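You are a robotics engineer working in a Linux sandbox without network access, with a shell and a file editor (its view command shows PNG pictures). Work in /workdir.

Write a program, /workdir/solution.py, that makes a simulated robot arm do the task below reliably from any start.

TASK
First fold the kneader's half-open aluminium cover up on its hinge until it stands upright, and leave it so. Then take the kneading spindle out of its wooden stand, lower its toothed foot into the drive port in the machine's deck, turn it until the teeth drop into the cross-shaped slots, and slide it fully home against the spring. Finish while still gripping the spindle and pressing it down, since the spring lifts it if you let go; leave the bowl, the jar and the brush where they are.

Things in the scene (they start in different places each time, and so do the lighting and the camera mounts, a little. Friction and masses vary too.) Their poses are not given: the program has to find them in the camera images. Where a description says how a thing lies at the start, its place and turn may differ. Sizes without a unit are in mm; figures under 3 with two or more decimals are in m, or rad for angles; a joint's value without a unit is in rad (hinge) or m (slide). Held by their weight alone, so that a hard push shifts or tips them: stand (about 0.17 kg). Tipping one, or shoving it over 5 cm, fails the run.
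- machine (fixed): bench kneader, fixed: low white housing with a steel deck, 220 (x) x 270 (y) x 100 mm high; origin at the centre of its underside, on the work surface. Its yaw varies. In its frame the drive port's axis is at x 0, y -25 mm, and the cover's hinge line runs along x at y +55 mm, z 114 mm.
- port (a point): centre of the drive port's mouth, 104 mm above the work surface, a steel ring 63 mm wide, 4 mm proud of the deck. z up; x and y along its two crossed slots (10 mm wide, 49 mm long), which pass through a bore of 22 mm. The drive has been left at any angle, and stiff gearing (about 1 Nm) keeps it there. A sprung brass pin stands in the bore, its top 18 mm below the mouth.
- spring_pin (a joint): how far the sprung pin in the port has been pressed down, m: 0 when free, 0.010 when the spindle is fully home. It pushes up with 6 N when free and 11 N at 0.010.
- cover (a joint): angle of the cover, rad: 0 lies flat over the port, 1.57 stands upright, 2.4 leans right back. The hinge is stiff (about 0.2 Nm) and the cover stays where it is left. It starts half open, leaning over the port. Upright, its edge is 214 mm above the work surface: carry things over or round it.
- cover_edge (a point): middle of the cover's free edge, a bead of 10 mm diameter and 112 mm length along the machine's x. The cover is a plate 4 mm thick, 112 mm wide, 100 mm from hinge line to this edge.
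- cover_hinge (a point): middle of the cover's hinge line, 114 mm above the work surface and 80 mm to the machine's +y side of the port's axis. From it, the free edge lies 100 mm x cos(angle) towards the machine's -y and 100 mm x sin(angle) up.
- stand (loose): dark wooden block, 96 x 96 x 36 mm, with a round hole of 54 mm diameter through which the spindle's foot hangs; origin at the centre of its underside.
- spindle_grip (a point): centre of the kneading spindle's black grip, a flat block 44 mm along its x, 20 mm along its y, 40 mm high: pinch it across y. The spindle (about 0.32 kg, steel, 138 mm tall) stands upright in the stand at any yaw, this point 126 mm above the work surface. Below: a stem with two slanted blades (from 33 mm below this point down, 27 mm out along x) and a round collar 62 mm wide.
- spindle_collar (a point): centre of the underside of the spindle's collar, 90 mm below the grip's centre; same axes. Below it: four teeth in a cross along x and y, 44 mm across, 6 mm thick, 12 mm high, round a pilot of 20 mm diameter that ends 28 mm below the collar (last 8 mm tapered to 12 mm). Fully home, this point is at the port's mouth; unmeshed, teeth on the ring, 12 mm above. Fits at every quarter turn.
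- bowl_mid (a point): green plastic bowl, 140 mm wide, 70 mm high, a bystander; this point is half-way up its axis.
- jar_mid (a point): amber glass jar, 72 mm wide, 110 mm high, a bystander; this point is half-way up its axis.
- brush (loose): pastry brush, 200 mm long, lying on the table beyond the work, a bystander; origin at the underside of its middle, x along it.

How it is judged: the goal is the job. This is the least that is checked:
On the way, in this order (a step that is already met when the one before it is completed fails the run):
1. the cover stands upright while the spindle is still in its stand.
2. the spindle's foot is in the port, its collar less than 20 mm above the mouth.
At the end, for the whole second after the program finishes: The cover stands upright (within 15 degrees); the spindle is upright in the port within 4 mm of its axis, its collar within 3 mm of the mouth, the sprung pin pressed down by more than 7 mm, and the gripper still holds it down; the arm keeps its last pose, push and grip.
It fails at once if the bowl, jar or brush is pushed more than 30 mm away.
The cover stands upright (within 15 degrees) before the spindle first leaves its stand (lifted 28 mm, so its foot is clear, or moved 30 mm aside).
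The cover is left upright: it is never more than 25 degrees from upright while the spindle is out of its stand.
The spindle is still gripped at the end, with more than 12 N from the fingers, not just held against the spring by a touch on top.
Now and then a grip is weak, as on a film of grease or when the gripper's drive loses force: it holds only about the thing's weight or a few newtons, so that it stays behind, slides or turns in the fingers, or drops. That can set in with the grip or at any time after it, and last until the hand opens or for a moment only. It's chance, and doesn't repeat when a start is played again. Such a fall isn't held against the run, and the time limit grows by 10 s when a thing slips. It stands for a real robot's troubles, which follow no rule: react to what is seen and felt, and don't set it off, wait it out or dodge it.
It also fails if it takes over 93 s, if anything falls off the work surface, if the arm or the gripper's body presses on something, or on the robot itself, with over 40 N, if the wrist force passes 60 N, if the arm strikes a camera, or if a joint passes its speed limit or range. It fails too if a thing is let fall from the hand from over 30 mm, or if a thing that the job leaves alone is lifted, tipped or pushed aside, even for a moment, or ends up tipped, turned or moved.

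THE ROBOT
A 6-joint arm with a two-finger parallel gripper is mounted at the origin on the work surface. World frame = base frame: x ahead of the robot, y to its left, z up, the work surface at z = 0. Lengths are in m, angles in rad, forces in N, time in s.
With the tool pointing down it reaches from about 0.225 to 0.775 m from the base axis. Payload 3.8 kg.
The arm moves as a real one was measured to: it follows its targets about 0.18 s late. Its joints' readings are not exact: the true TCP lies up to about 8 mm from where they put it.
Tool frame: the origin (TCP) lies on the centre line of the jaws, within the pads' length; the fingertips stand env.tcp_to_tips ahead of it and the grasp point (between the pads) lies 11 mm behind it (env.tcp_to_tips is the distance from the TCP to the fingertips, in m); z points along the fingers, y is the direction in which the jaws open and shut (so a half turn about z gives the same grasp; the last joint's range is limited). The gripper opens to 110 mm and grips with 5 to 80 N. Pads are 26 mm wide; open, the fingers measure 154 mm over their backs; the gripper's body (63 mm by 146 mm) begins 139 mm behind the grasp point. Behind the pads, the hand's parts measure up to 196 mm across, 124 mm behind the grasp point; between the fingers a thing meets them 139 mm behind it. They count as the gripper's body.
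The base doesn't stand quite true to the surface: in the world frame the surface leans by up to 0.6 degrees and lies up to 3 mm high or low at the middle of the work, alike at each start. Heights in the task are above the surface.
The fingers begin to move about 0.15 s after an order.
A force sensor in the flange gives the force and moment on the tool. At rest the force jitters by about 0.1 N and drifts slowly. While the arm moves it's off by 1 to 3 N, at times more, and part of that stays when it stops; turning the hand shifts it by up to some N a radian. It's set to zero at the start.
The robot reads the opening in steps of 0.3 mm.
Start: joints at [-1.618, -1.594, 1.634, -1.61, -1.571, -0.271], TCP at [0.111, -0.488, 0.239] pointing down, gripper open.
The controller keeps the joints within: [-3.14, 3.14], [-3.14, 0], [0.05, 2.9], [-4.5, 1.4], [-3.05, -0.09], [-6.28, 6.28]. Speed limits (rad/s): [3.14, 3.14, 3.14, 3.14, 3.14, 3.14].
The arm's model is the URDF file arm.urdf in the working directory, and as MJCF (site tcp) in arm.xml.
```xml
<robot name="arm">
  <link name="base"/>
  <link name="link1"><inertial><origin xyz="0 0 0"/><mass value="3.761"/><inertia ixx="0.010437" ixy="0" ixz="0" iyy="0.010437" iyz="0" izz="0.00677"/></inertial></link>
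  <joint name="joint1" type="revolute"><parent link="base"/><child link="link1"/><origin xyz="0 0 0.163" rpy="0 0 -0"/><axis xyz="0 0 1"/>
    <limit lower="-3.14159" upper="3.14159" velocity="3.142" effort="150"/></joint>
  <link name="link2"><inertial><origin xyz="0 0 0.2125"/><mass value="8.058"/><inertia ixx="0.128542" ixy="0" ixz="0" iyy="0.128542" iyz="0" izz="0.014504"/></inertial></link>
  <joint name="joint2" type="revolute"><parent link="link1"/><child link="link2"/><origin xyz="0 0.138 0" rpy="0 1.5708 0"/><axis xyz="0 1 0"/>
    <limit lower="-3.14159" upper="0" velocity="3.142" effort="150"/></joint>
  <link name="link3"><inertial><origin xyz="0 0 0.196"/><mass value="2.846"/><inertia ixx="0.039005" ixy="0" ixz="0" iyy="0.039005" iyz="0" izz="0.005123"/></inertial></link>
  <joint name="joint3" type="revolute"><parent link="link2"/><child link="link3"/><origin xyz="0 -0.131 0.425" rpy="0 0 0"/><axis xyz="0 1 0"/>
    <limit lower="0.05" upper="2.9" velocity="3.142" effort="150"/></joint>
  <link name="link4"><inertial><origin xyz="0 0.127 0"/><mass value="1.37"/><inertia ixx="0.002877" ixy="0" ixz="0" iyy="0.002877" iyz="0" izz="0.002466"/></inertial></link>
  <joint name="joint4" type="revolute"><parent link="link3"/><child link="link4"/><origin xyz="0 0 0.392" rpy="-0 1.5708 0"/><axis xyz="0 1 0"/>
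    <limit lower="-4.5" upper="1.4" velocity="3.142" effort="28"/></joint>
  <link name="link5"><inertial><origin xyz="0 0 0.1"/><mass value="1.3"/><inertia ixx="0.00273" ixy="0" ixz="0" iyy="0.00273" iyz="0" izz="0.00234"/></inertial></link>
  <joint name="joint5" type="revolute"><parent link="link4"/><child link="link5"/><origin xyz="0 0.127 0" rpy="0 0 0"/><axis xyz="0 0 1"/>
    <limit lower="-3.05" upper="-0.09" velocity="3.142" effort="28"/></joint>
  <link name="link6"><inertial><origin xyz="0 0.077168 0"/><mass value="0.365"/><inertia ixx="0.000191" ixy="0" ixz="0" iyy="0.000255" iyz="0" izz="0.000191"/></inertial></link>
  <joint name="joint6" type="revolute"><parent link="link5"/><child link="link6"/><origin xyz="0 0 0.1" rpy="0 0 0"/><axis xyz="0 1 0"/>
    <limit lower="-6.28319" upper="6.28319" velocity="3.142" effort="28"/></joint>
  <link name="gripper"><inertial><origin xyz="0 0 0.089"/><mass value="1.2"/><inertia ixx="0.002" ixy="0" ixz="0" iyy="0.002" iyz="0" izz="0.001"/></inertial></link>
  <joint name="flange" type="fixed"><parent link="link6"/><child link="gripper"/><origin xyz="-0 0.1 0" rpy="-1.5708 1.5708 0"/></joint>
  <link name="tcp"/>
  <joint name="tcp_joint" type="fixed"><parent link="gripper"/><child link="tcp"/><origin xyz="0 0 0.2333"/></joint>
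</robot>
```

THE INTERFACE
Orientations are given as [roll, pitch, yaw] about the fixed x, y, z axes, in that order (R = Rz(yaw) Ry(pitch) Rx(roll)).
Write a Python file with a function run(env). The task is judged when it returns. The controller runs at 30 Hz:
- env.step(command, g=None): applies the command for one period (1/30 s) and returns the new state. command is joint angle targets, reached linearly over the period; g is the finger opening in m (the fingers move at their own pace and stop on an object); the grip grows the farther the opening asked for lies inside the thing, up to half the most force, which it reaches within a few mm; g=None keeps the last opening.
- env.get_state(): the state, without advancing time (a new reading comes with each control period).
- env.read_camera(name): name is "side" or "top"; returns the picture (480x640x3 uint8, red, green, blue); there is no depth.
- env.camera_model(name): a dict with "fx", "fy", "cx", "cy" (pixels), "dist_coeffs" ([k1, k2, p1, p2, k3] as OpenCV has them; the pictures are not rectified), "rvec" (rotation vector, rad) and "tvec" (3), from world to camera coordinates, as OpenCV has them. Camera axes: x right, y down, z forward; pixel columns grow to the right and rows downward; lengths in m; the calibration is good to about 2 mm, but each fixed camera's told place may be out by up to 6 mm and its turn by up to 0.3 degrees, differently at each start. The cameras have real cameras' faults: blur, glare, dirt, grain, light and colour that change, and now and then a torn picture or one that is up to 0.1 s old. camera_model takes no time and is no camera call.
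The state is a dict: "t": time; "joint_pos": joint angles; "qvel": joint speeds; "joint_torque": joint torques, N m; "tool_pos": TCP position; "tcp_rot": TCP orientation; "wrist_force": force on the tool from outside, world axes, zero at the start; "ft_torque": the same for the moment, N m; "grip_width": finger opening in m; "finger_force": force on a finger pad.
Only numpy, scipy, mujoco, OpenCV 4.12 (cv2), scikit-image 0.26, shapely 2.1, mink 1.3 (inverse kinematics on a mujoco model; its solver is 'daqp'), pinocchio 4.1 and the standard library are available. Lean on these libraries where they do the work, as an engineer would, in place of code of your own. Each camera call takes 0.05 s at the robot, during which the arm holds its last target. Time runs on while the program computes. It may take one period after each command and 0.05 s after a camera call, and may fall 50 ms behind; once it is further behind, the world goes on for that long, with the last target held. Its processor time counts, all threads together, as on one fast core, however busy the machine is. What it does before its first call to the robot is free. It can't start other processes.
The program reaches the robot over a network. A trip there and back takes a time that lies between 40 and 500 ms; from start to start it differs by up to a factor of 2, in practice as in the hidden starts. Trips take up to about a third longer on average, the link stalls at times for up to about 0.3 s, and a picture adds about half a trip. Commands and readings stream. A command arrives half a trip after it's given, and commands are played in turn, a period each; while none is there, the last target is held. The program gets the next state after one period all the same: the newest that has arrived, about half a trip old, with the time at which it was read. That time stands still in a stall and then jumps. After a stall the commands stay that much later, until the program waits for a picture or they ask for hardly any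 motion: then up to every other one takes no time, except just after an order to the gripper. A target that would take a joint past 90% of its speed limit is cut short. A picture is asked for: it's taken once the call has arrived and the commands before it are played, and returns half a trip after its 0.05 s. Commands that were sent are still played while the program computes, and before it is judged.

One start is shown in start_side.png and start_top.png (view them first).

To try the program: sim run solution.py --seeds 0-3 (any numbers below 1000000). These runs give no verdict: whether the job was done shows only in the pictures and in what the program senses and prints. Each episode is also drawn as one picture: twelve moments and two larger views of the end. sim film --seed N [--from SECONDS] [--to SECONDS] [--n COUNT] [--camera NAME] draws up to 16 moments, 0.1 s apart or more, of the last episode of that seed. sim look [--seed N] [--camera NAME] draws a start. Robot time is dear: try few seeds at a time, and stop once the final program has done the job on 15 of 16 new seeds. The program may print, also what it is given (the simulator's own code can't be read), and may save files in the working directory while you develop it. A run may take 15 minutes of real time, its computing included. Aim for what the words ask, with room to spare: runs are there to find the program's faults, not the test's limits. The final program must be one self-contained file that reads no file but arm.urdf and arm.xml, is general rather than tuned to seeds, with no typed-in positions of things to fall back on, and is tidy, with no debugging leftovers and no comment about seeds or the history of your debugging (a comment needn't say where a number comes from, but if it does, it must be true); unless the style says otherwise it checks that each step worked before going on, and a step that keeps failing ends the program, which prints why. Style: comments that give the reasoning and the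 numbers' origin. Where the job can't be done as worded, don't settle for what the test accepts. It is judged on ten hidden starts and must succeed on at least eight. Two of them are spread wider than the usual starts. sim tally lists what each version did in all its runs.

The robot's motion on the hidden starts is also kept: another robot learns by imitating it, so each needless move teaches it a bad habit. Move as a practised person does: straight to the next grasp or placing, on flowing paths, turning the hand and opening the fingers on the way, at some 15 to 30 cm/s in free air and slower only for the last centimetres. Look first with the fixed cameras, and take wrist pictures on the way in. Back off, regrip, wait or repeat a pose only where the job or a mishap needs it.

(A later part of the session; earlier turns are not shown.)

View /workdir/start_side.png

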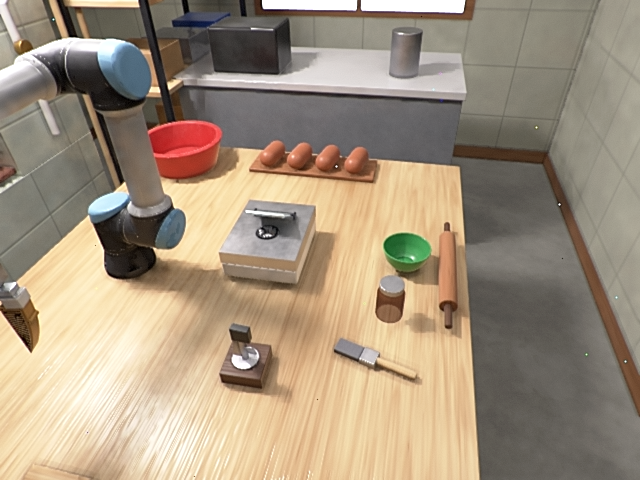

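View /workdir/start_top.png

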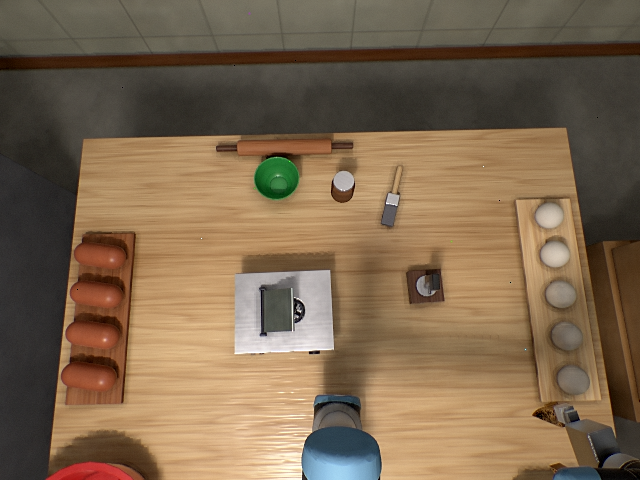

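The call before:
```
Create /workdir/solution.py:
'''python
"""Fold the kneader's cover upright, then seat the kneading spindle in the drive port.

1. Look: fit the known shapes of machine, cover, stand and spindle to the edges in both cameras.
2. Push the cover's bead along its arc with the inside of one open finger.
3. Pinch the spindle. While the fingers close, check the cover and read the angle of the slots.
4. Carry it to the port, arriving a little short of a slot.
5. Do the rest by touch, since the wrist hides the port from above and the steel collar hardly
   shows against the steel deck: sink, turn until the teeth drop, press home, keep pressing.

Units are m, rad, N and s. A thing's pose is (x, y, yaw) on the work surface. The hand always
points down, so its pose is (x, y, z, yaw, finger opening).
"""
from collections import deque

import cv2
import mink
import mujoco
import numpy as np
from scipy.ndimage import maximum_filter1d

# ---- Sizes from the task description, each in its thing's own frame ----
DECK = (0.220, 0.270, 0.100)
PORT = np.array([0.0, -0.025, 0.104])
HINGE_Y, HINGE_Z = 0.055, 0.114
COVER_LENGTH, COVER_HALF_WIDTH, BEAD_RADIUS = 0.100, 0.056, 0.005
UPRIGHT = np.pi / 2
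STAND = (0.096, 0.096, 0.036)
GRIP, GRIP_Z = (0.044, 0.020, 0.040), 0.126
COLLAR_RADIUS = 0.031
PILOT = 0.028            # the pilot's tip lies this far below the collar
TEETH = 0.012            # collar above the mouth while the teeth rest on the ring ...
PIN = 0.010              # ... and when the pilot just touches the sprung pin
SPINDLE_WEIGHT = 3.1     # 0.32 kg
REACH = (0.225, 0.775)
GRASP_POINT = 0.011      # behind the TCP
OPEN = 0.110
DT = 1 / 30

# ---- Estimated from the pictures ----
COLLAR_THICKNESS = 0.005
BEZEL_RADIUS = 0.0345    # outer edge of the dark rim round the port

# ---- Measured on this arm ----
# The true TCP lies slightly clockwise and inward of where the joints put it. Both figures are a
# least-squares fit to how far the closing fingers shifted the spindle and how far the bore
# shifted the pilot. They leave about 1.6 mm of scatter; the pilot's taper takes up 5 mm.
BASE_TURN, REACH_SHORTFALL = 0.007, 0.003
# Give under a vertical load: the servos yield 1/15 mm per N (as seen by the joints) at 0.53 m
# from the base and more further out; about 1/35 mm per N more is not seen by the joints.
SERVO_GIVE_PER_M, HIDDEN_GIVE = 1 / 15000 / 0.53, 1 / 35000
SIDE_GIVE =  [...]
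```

```bash
cd /workdir; sim run dev/cap.py --seeds 24-79 > dev/cap.log; python - <<'E'
import re,os
t=open('/workdir/dev/cap.log').read()
for s,tag,tt in re.findall(r'seed (\d+):.*?printed:\s+([\d.]+) ([\d.]+)',t,re.S):
    try: os.rename(f'data/cap_{tag}.pkl',f'data/s{int(s)}.pkl')
    except Exception as e: print(s,e)
E
cat > dev/p1.py <<'E'
import sys,pickle,time,os; sys.path[:0]=['.','dev']
import solution as S, numpy as np, cv2
from t1 import crop
np.set_printoptions(suppress=True,linewidth=200)
A=[]
for s in range(80):
    if not os.path.exists(f'data/s{s}.pkl'): continue
    d=pickle.load(open(f'data/s{s}.pkl','rb')); t=time.time()
    V={n:S.View(d['cams'][n],d['im'][n][0]) for n in ('top','side')}
    for n in V: V[n].rgb=(V[n].image**2*255).astype(np.uint8)
    m,ms=S.find_machine(V); sp,ss=S.find_spindle(V,m); c=S.cover_scores(V,m); th=S.COVER_ANGLES[c.argmax()]
    one,g=S.fit_spindle({'side':V['side']},sp,.016); ot,_=S.fit_spindle({'top':V['top']},sp,.004)
    dd=lambda a:np.degrees(S.nearest(a,0,np.pi))
    print(s,m['top'].round(2),((m['side']-m['top'])[:2]*1e3).round(),'%.0f'%ms,'| cov %.2f %.0f/%.0f'%(th,c.max(),c[abs(S.COVER_ANGLES-th)>.15].max()),'| sp',sp['top'].round(2),((sp['side']-sp['top'])[:2]*1e3).round(),'%.0f'%ss,'grip %.0f dyaw %.0f %.0f'%(g,dd(one['side'][2]-sp['side'][2]),dd(ot['top'][2]-sp['side'][2])),'t %.2f'%(time.time()-t))
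    bead=S.on_cover(np.array([-.056,.056]),.1,np.array([th,th]))
    if s>=24: A.append(np.hstack([crop(V['top'],[*m['top'][:2],.11],49,2,[S.place(x,m['top']) for x in (S.DECK_EDGES,bead)]),crop(V['side'],[*sp['side'][:2],.09],24,4,[S.place(S.GRIP_BOX[0],sp['side'])])[np.r_[0,0:196,0]]]))
while len(A)%5: A.append(A[0]*0)
M=np.vstack([np.hstack(A[i:i+5]) for i in range(0,len(A),5)]); cv2.imwrite('pics/a.png',M[:1188]); cv2.imwrite('pics/b.png',M[1188:])
E
python dev/p1.py
```

```text
New file created successfully at /workdir/solution.py
```

```text
0 [ 0.52  0.24 -0.34] [-3. -9.] 98 | cov 0.86 32/12 | sp [ 0.59 -0.18  1.4 ] [-3. -4.] 159 grip 29 dyaw 0 -4 t 0.83
1 [ 0.53 -0.12  0.31] [  4. -15.] 94 | cov 0.68 37/16 | sp [0.42 0.25 2.51] [  5. -13.] 124 grip 25 dyaw -4 8 t 0.76
2 [ 0.54  0.13 -0.29] [ 5. -0.] 106 | cov 0.76 42/16 | sp [ 0.62 -0.16  2.65] [5. 4.] 173 grip 25 dyaw 0 0 t 0.81
3 [ 0.42 -0.2   0.06] [6. 3.] 90 | cov 0.88 46/15 | sp [0.39 0.18 2.86] [ 8. -3.] 145 grip 26 dyaw -12 0 t 0.83
4 [ 0.49  0.27 -0.29] [  4. -10.] 92 | cov 0.95 41/15 | sp [ 0.55 -0.12  2.65] [ 3. -6.] 130 grip 25 dyaw -4 12 t 0.85
5 [ 0.41 -0.27 -0.16] [-0. -5.] 104 | cov 0.92 34/16 | sp [0.42 0.2  2.37] [-2. -3.] 151 grip 23 dyaw -4 32 t 0.84
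6 [ 0.5   0.16 -0.09] [5. 1.] 101 | cov 0.90 35/14 | sp [ 0.51 -0.23  1.61] [1. 6.] 180 grip 23 dyaw 4 -12 t 0.85
7 [ 0.55 -0.26 -0.19] [-2.  1.] 98 | cov 0.78 49/14 | sp [0.46 0.09 2.3 ] [-2.  1.] 179 grip 26 dyaw 0 8 t 0.86
8 [0.47 0.21 0.2 ] [ 3. -7.] 89 | cov 0.89 39/13 | sp [ 0.45 -0.27  1.82] [ 1. -2.] 187 grip 25 dyaw 4 8 t 0.88
9 [ 0.61 -0.26  0.19] [-9. -4.] 107 | cov 0.96 36/14 | sp [0.51 0.18 2.09] [-7. -2.] 142 grip 24 dyaw -4 4 t 0.74
10 [ 0.48  0.12 -0.25] [2. 4.] 107 | cov 0.90 39/13 | sp [ 0.45 -0.16  0.7 ] [2. 4.] 140 grip 20 dyaw -8 8 t 0.83
11 [ 0.47  0.09 -0.33] [ 6. -1.] 96 | cov 0.62 41/12 | sp [ 0.43 -0.28  0.  ] [ 7. -0.] 130 grip 30 dyaw -8 0 t 0.83
12 [ 0.42 -0.17 -0.23] [-1. -8.] 158 | cov 0.72 50/21 | sp [0.54 0.29 1.68] [-4. -7.] 125 grip 22 dyaw 0 -8 t 0.93
13 [ 0.5  -0.29 -0.17] [-6. -5.] 115 | cov 0.90 45/16 | sp [0.56 0.26 1.54] [-8. -5.] 128 grip 23 dyaw 0 -8 t 0.86
14 [ 0.59 -0.29  0.26] [  0. -13.] 142 | cov 0.72 43/22 | sp [0.64 0.22 0.91] [ -1. -16.] 121 grip 25 dyaw 8 -4 t 0.89
15 [ 0.49  0.12 -0.32] [ 2. -5.] 95 | cov 0.57 41/15 | sp [ 0.56 -0.35  2.86] [ 1. -2.] 191 grip 31 dyaw -4 16 t 0.96
16 [ 0.59 -0.35 -0.1 ] [ 7. -3.] 130 | cov 0.93 53/12 | sp [0.41 0.21 2.44] [ 8. -4.] 133 grip 27 dyaw 0 24 t 0.71
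17 [ 0.57  0.18 -0.09] [ 5. -8.] 93 | cov 0.92 39/15 | sp [ 0.61 -0.21  1.95] [ 7. -6.] 125 grip 25 dyaw 0 8 t 0.82
18 [0.66 0.23 0.1 ] [2. 2.] 90 | cov 0.86 30/21 | sp [ 0.4  -0.19  0.56] [-2.  3.] 151 grip 26 dyaw 0 -4 t 0.85
19 [ 0.51 -0.15 -0.3 ] [ -0. -10.] 130 | cov 0.83 50/15 | sp [0.42 0.14 3.07] [-1. -8.] 138 grip 25 dyaw -24 0 t 0.86
20 [ 0.56 -0.21  0.02] [ 2. -4.] 123 | cov 0.58 45/20 | sp [0.47 0.11 3.  ] [ 3. -7.] 138 grip 24 dyaw 8 0 t 0.82
21 [ 0.55  0.16 -0.29] [ -6. -14.] 120 | cov 0.91 32/14 | sp [ 0.46 -0.12  1.26] [-9. -9.] 176 grip 26 dyaw 0 -20 t 0.93
22 [ 0.41 -0.26  0.11] [2. 2.] 102 | cov 0.66 37/15 | sp [0.48 0.05 0.14] [0. 5.] 113 grip 33 dyaw 8 0 t 0.83
23 [ 0.53  0.12 -0.28] [-5. -3.] 118 | cov 0.68 44/14 | sp [ 0.63 -0.16  1.75] [-4. -2.] 182 grip 30 dyaw 0 0 t 0.85
24 [ 0.47 -0.15  0.01] [  6. -15.] 97 | cov 0.90 48/24 | sp [0.52 0.12 0.98] [  5. -17.] 158 grip 27 dyaw 12 0 t 0.79
25 [ 0.51  0.09 -0.09] [9. 6.] 98 | cov 0.62 46/14 | sp [ 0.53 -0.2   0.42] [6. 5.] 141 grip 30 dyaw 0 -24 t 0.79
26 [0.55 0.23 0.14] [  7. -10.] 97 | cov 0.64 38/18 | sp [ 0.5  -0.32  0.7 ] [ 7. -7.] 168 grip 29 dyaw -8 12 t 0.75
27 [0.44 0.15 0.28] [-4. -2.] 105 | cov 0.73 41/17 | sp [ 0.61 -0.22  1.4 ] [-7.  1.] 155 grip 29 dyaw 4 -4 t 0.82
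28 [ 0.45  0.21 -0.32] [ 5. -9.] 91 | cov 0.94 29/16 | sp [ 0.59 -0.33  1.4 ] [-0. -4.] 144 grip 29 dyaw 0 -8 t 0.84
29 [ 0.5   0.28 -0.16] [3. 2.] 89 | cov 0.82 40/14 | sp [ 0.51 -0.2   1.4 ] [-1.  2.] 157 grip 26 dyaw 0 -8 t 0.89
30 [0.45 0.1  0.07] [7. 0.] 107 | cov 0.75 57/18 | sp [ 0.5  -0.2   0.49] [6. 3.] 136 grip 30 dyaw 0 16 t 0.80
31 [ 0.52 -0.22 -0.02] [-10.  -7.] 124 | cov 0.71 29/13 | sp [0.59 0.09 0.21] [-12.  -9.] 157 grip 24 dyaw 0 0 t 0.82
32 [ 0.63 -0.13 -0.12] [ 1. -6.] 87 | cov 0.75 40/16 | sp [0.46 0.21 0.42] [-0. -2.] 117 grip 30 dyaw -4 0 t 0.80
33 [ 0.51  0.29 -0.17] [ 0. -9.] 96 | cov 0.64 42/12 | sp [ 0.55 -0.23  0.91] [ 0. -4.] 159 grip 28 dyaw 0 0 t 0.85
34 [0.45 0.21 0.11] [7. 5.] 99 | cov 0.91 44/17 | sp [ 0.54 -0.21  1.26] [3. 7.] 158 grip 22 dyaw 0 -24 t 1.02
35 [ 0.48 -0.35  0.31] [-1. -3.] 119 | cov 0.56 51/35 | sp [0.42 0.23 1.95] [  1. -12.] 149 grip 27 dyaw -4 16 t 0.80
36 [ 0.38  0.25 -0.07] [-3.  7.] 81 | cov 0.65 42/16 | sp [ 0.6  -0.27  0.91] [-3.  5.] 148 grip 31 dyaw 8 -8 t 0.73
37 [ 0.47 -0.2   0.14] [-5. -5.] 100 | cov 0.85 43/32 | sp [0.51 0.08 1.75] [-3. -6.] 142 grip 25 dyaw 0 -4 t 0.77
38 [0.42 0.16 0.09] [-6.  4.] 97 | cov 0.72 43/16 | sp [ 0.5  -0.34  0.49] [-9.  4.] 141 grip 35 dyaw 0 0 t 0.83
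39 [0.75 0.09 3.14] [-17.   7.] 29 | cov 1.68 7/6 | sp [0.54 0.14 1.88] [ 9. -5.] 116 grip 24 dyaw 0 -4 t 0.83
40 [ 0.51 -0.2  -0.13] [10.  8.] 98 | cov 0.66 38/20 | sp [0.51 0.18 0.14] [14. 12.] 164 grip 27 dyaw 0 -24 t 0.82
41 [0.56 0.16 0.22] [ 2. -7.] 106 | cov 0.80 39/12 | sp [ 0.6  -0.11  2.86] [ 2. -4.] 131 grip 27 dyaw 4 0 t 0.90
42 [0.53 0.09 0.13] [1. 9.] 102 | cov 0.74 45/15 | sp [ 0.6  -0.23  0.56] [-0.  9.] 124 grip 31 dyaw 0 0 t 0.84
43 [0.54 0.04 0.24] [  8. -11.] 85 | cov 0.74 47/14 | sp [ 0.53 -0.35  2.09] [ 8. -6.] 203 grip 34 dyaw 0 0 t 0.87
44 [0.53 0.15 0.33] [-1. -9.] 120 | cov 0.87 35/19 | sp [ 0.41 -0.12  1.33] [-4. -7.] 168 grip 31 dyaw 4 -4 t 0.85
45 [0.49 0.06 0.22] [-7.  3.] 109 | cov 0.96 30/25 | sp [ 0.57 -0.2   0.98] [-9.  7.] 144 grip 22 dyaw 0 0 t 0.92
46 [0.54 0.18 0.08] [4. 7.] 93 | cov 0.86 34/18 | sp [ 0.64 -0.23  1.47] [3. 7.] 159 grip 23 dyaw 0 -12 t 0.89
47 [ 0.62  0.24 -0.28] [ 1. -9.] 114 | cov 0.82 33/18 | sp [ 0.53 -0.13  0.91] [-1. -5.] 145 grip 32 dyaw -28 0 t 0.88
48 [0.6  0.27 0.13] [-6.  7.] 123 | cov 0.67 29/19 | sp [ 0.43 -0.2   2.79] [-7.  8.] 151 grip 31 dyaw -4 8 t 0.87
49 [0.57 0.18 0.08] [3. 0.] 100 | cov 0.96 36/18 | sp [ 0.54 -0.36  3.07] [ 6. -1.] 209 grip 29 dyaw -16 0 t 0.89
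50 [0.57 0.09 0.33] [ 3. -7.] 114 | cov 0.60 47/17 | sp [ 0.4  -0.2   2.58] [5. 0.] 171 grip 31 dyaw 0 20 t 0.83
51 [ 0.51 -0.22  0.04] [-5. -9.] 110 | cov 0.98 35/17 | sp [0.59 0.24 0.14] [ -7. -11.] 142 grip 28 dyaw 0 0 t 0.82
52 [ 0.51 -0.22 -0.35] [5. 6.] 132 | cov 0.95 56/13 | sp [0.64 0.13 1.4 ] [6. 4.] 136 grip 25 dyaw 0 4 t 0.81
53 [ 0.54 -0.32  0.3 ] [2. 6.] 116 | cov 0.63 37/29 | sp [0.58 0.18 0.56] [ 5. 11.] 126 grip 25 dyaw -12 0 t 0.87
54 [ 0.38 -0.32  0.05] [-6.  5.] 104 | cov 0.88 36/13 | sp [0.49 0.2  1.75] [-2.  4.] 159 grip 26 dyaw 4 12 t 0.85
55 [ 0.46 -0.18 -0.19] [2. 1.] 125 | cov 0.63 39/15 | sp [0.53 0.17 2.16] [0. 5.] 114 grip 25 dyaw 0 8 t 0.76
56 [0.44 0.13 0.15] [-1. -2.] 100 | cov 0.92 33/19 | sp [ 0.5  -0.24  1.33] [-1.  2.] 172 grip 32 dyaw 0 -4 t 0.74
57 [ 0.46  0.2  -0.11] [-1. -4.] 120 | cov 0.81 37/16 | sp [ 0.57 -0.13  1.82] [-0. -2.] 170 grip 28 dyaw 0 4 t 0.81
58 [ 0.61  0.09 -0.16] [ 6. -2.] 93 | cov 0.76 41/12 | sp [ 0.42 -0.26  2.3 ] [3. 3.] 159 grip 22 dyaw 0 0 t 0.83
59 [ 0.61 -0.33 -0.09] [1. 4.] 99 | cov 0.90 51/14 | sp [0.64 0.09 2.02] [2. 3.] 90 grip 28 dyaw 0 0 t 0.74
60 [ 0.46 -0.21 -0.21] [-8. -1.] 127 | cov 0.92 56/16 | sp [0.43 0.11 1.12] [-8.  1.] 141 grip 28 dyaw 4 -4 t 0.78
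61 [ 0.46 -0.17  0.14] [-1. -1.] 123 | cov 0.67 43/18 | sp [0.76 0.14 2.72] [-12. -38.] 65 grip 9 dyaw 0 -56 t 0.84
62 [ 0.57 -0.16 -0.15] [ 9. -6.] 106 | cov 0.61 43/15 | sp [0.49 0.11 2.51] [ 7. -6.] 112 grip 29 dyaw -4 8 t 0.87
63 [ 0.53 -0.27  0.01] [ 3. 12.] 96 | cov 0.71 48/23 | sp [0.51 0.24 2.02] [ 1. 15.] 118 grip 27 dyaw -4 8 t 0.86
64 [ 0.51 -0.12  0.05] [ -5. -10.] 106 | cov 0.61 38/22 | sp [0.56 0.29 2.37] [ -3. -12.] 131 grip 27 dyaw 0 0 t 0.78
65 [ 0.61  0.23 -0.23] [ -1. -19.] 93 | cov 0.66 51/15 | sp [ 0.64 -0.12  2.58] [-2. -9.] 185 grip 28 dyaw -8 4 t 0.82
66 [ 0.54 -0.2   0.1 ] [ 9. -2.] 106 | cov 0.66 39/18 | sp [0.65 0.27 2.02] [ 8. -9.] 137 grip 26 dyaw 0 -16 t 0.88
67 [ 0.45 -0.24 -0.15] [-2. -9.] 116 | cov 0.97 39/14 | sp [0.47 0.22 0.98] [-2. -8.] 143 grip 23 dyaw -36 -4 t 0.89
68 [0.58 0.14 0.09] [-7. -2.] 131 | cov 0.67 51/18 | sp [ 0.57 -0.12  1.68] [-7.  0.] 160 grip 29 dyaw 0 -4 t 0.91
69 [0.52 0.18 3.3 ] [ 1. -2.] 88 | cov 1.37 38/27 | sp [ 0.58 -0.09  1.54] [ 3. -3.] 124 grip 27 dyaw 4 0 t 0.92
70 [0.41 0.31 0.33] [ 1. -2.] 76 | cov 0.65 44/13 | sp [ 0.43 -0.23  1.61] [2. 2.] 170 grip 29 dyaw 4 0 t 0.90
71 [0.41 0.24 0.09] [ 7. -1.] 81 | cov 0.94 30/15 | sp [ 0.52 -0.25  2.23] [8. 0.] 175 grip 26 dyaw 0 4 t 0.93
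72 [0.53 0.15 0.23] [ 0. -2.] 95 | cov 0.82 26/14 | sp [ 0.61 -0.22  1.54] [ 0. -1.] 131 grip 29 dyaw 0 -12 t 0.81
73 [ 0.39 -0.27  0.34] [-1.  1.] 138 | cov 0.60 44/31 | sp [0.62 0.23 3.  ] [-3.  5.] 136 grip 25 dyaw 12 -8 t 0.84
74 [ 0.53 -0.11  0.12] [17.  0.] 126 | cov 0.89 33/21 | sp [0.65 0.27 0.98] [14. -0.] 130 grip 23 dyaw -48 -24 t 0.84
75 [0.56 0.12 0.13] [8. 5.] 112 | cov 0.96 34/16 | sp [ 0.47 -0.28  2.02] [6. 6.] 179 grip 35 dyaw 4 0 t 0.86
76 [0.43 0.26 0.17] [ 10. -11.] 71 | cov 0.69 44/13 | sp [ 0.49 -0.11  0.28] [  3. -11.] 124 grip 27 dyaw 8 -4 t 0.94
77 [ 0.58 -0.28 -0.12] [-9. -1.] 107 | cov 0.93 35/9 | sp [0.43 0.26 1.82] [-12.  -1.] 145 grip 24 dyaw 0 -4 t 0.83
78 [ 0.53 -0.15  0.24] [-7. -3.] 95 | cov 0.93 36/24 | sp [0.51 0.29 0.28] [-8. -3.] 120 grip 25 dyaw 0 20 t 0.93
79 [ 0.59 -0.23 -0.33] [ 8. -9.] 107 | cov 0.95 46/17 | sp [0.64 0.23 1.95] [  6. -15.] 116 grip 24 dyaw 0 4 t 0.89
```

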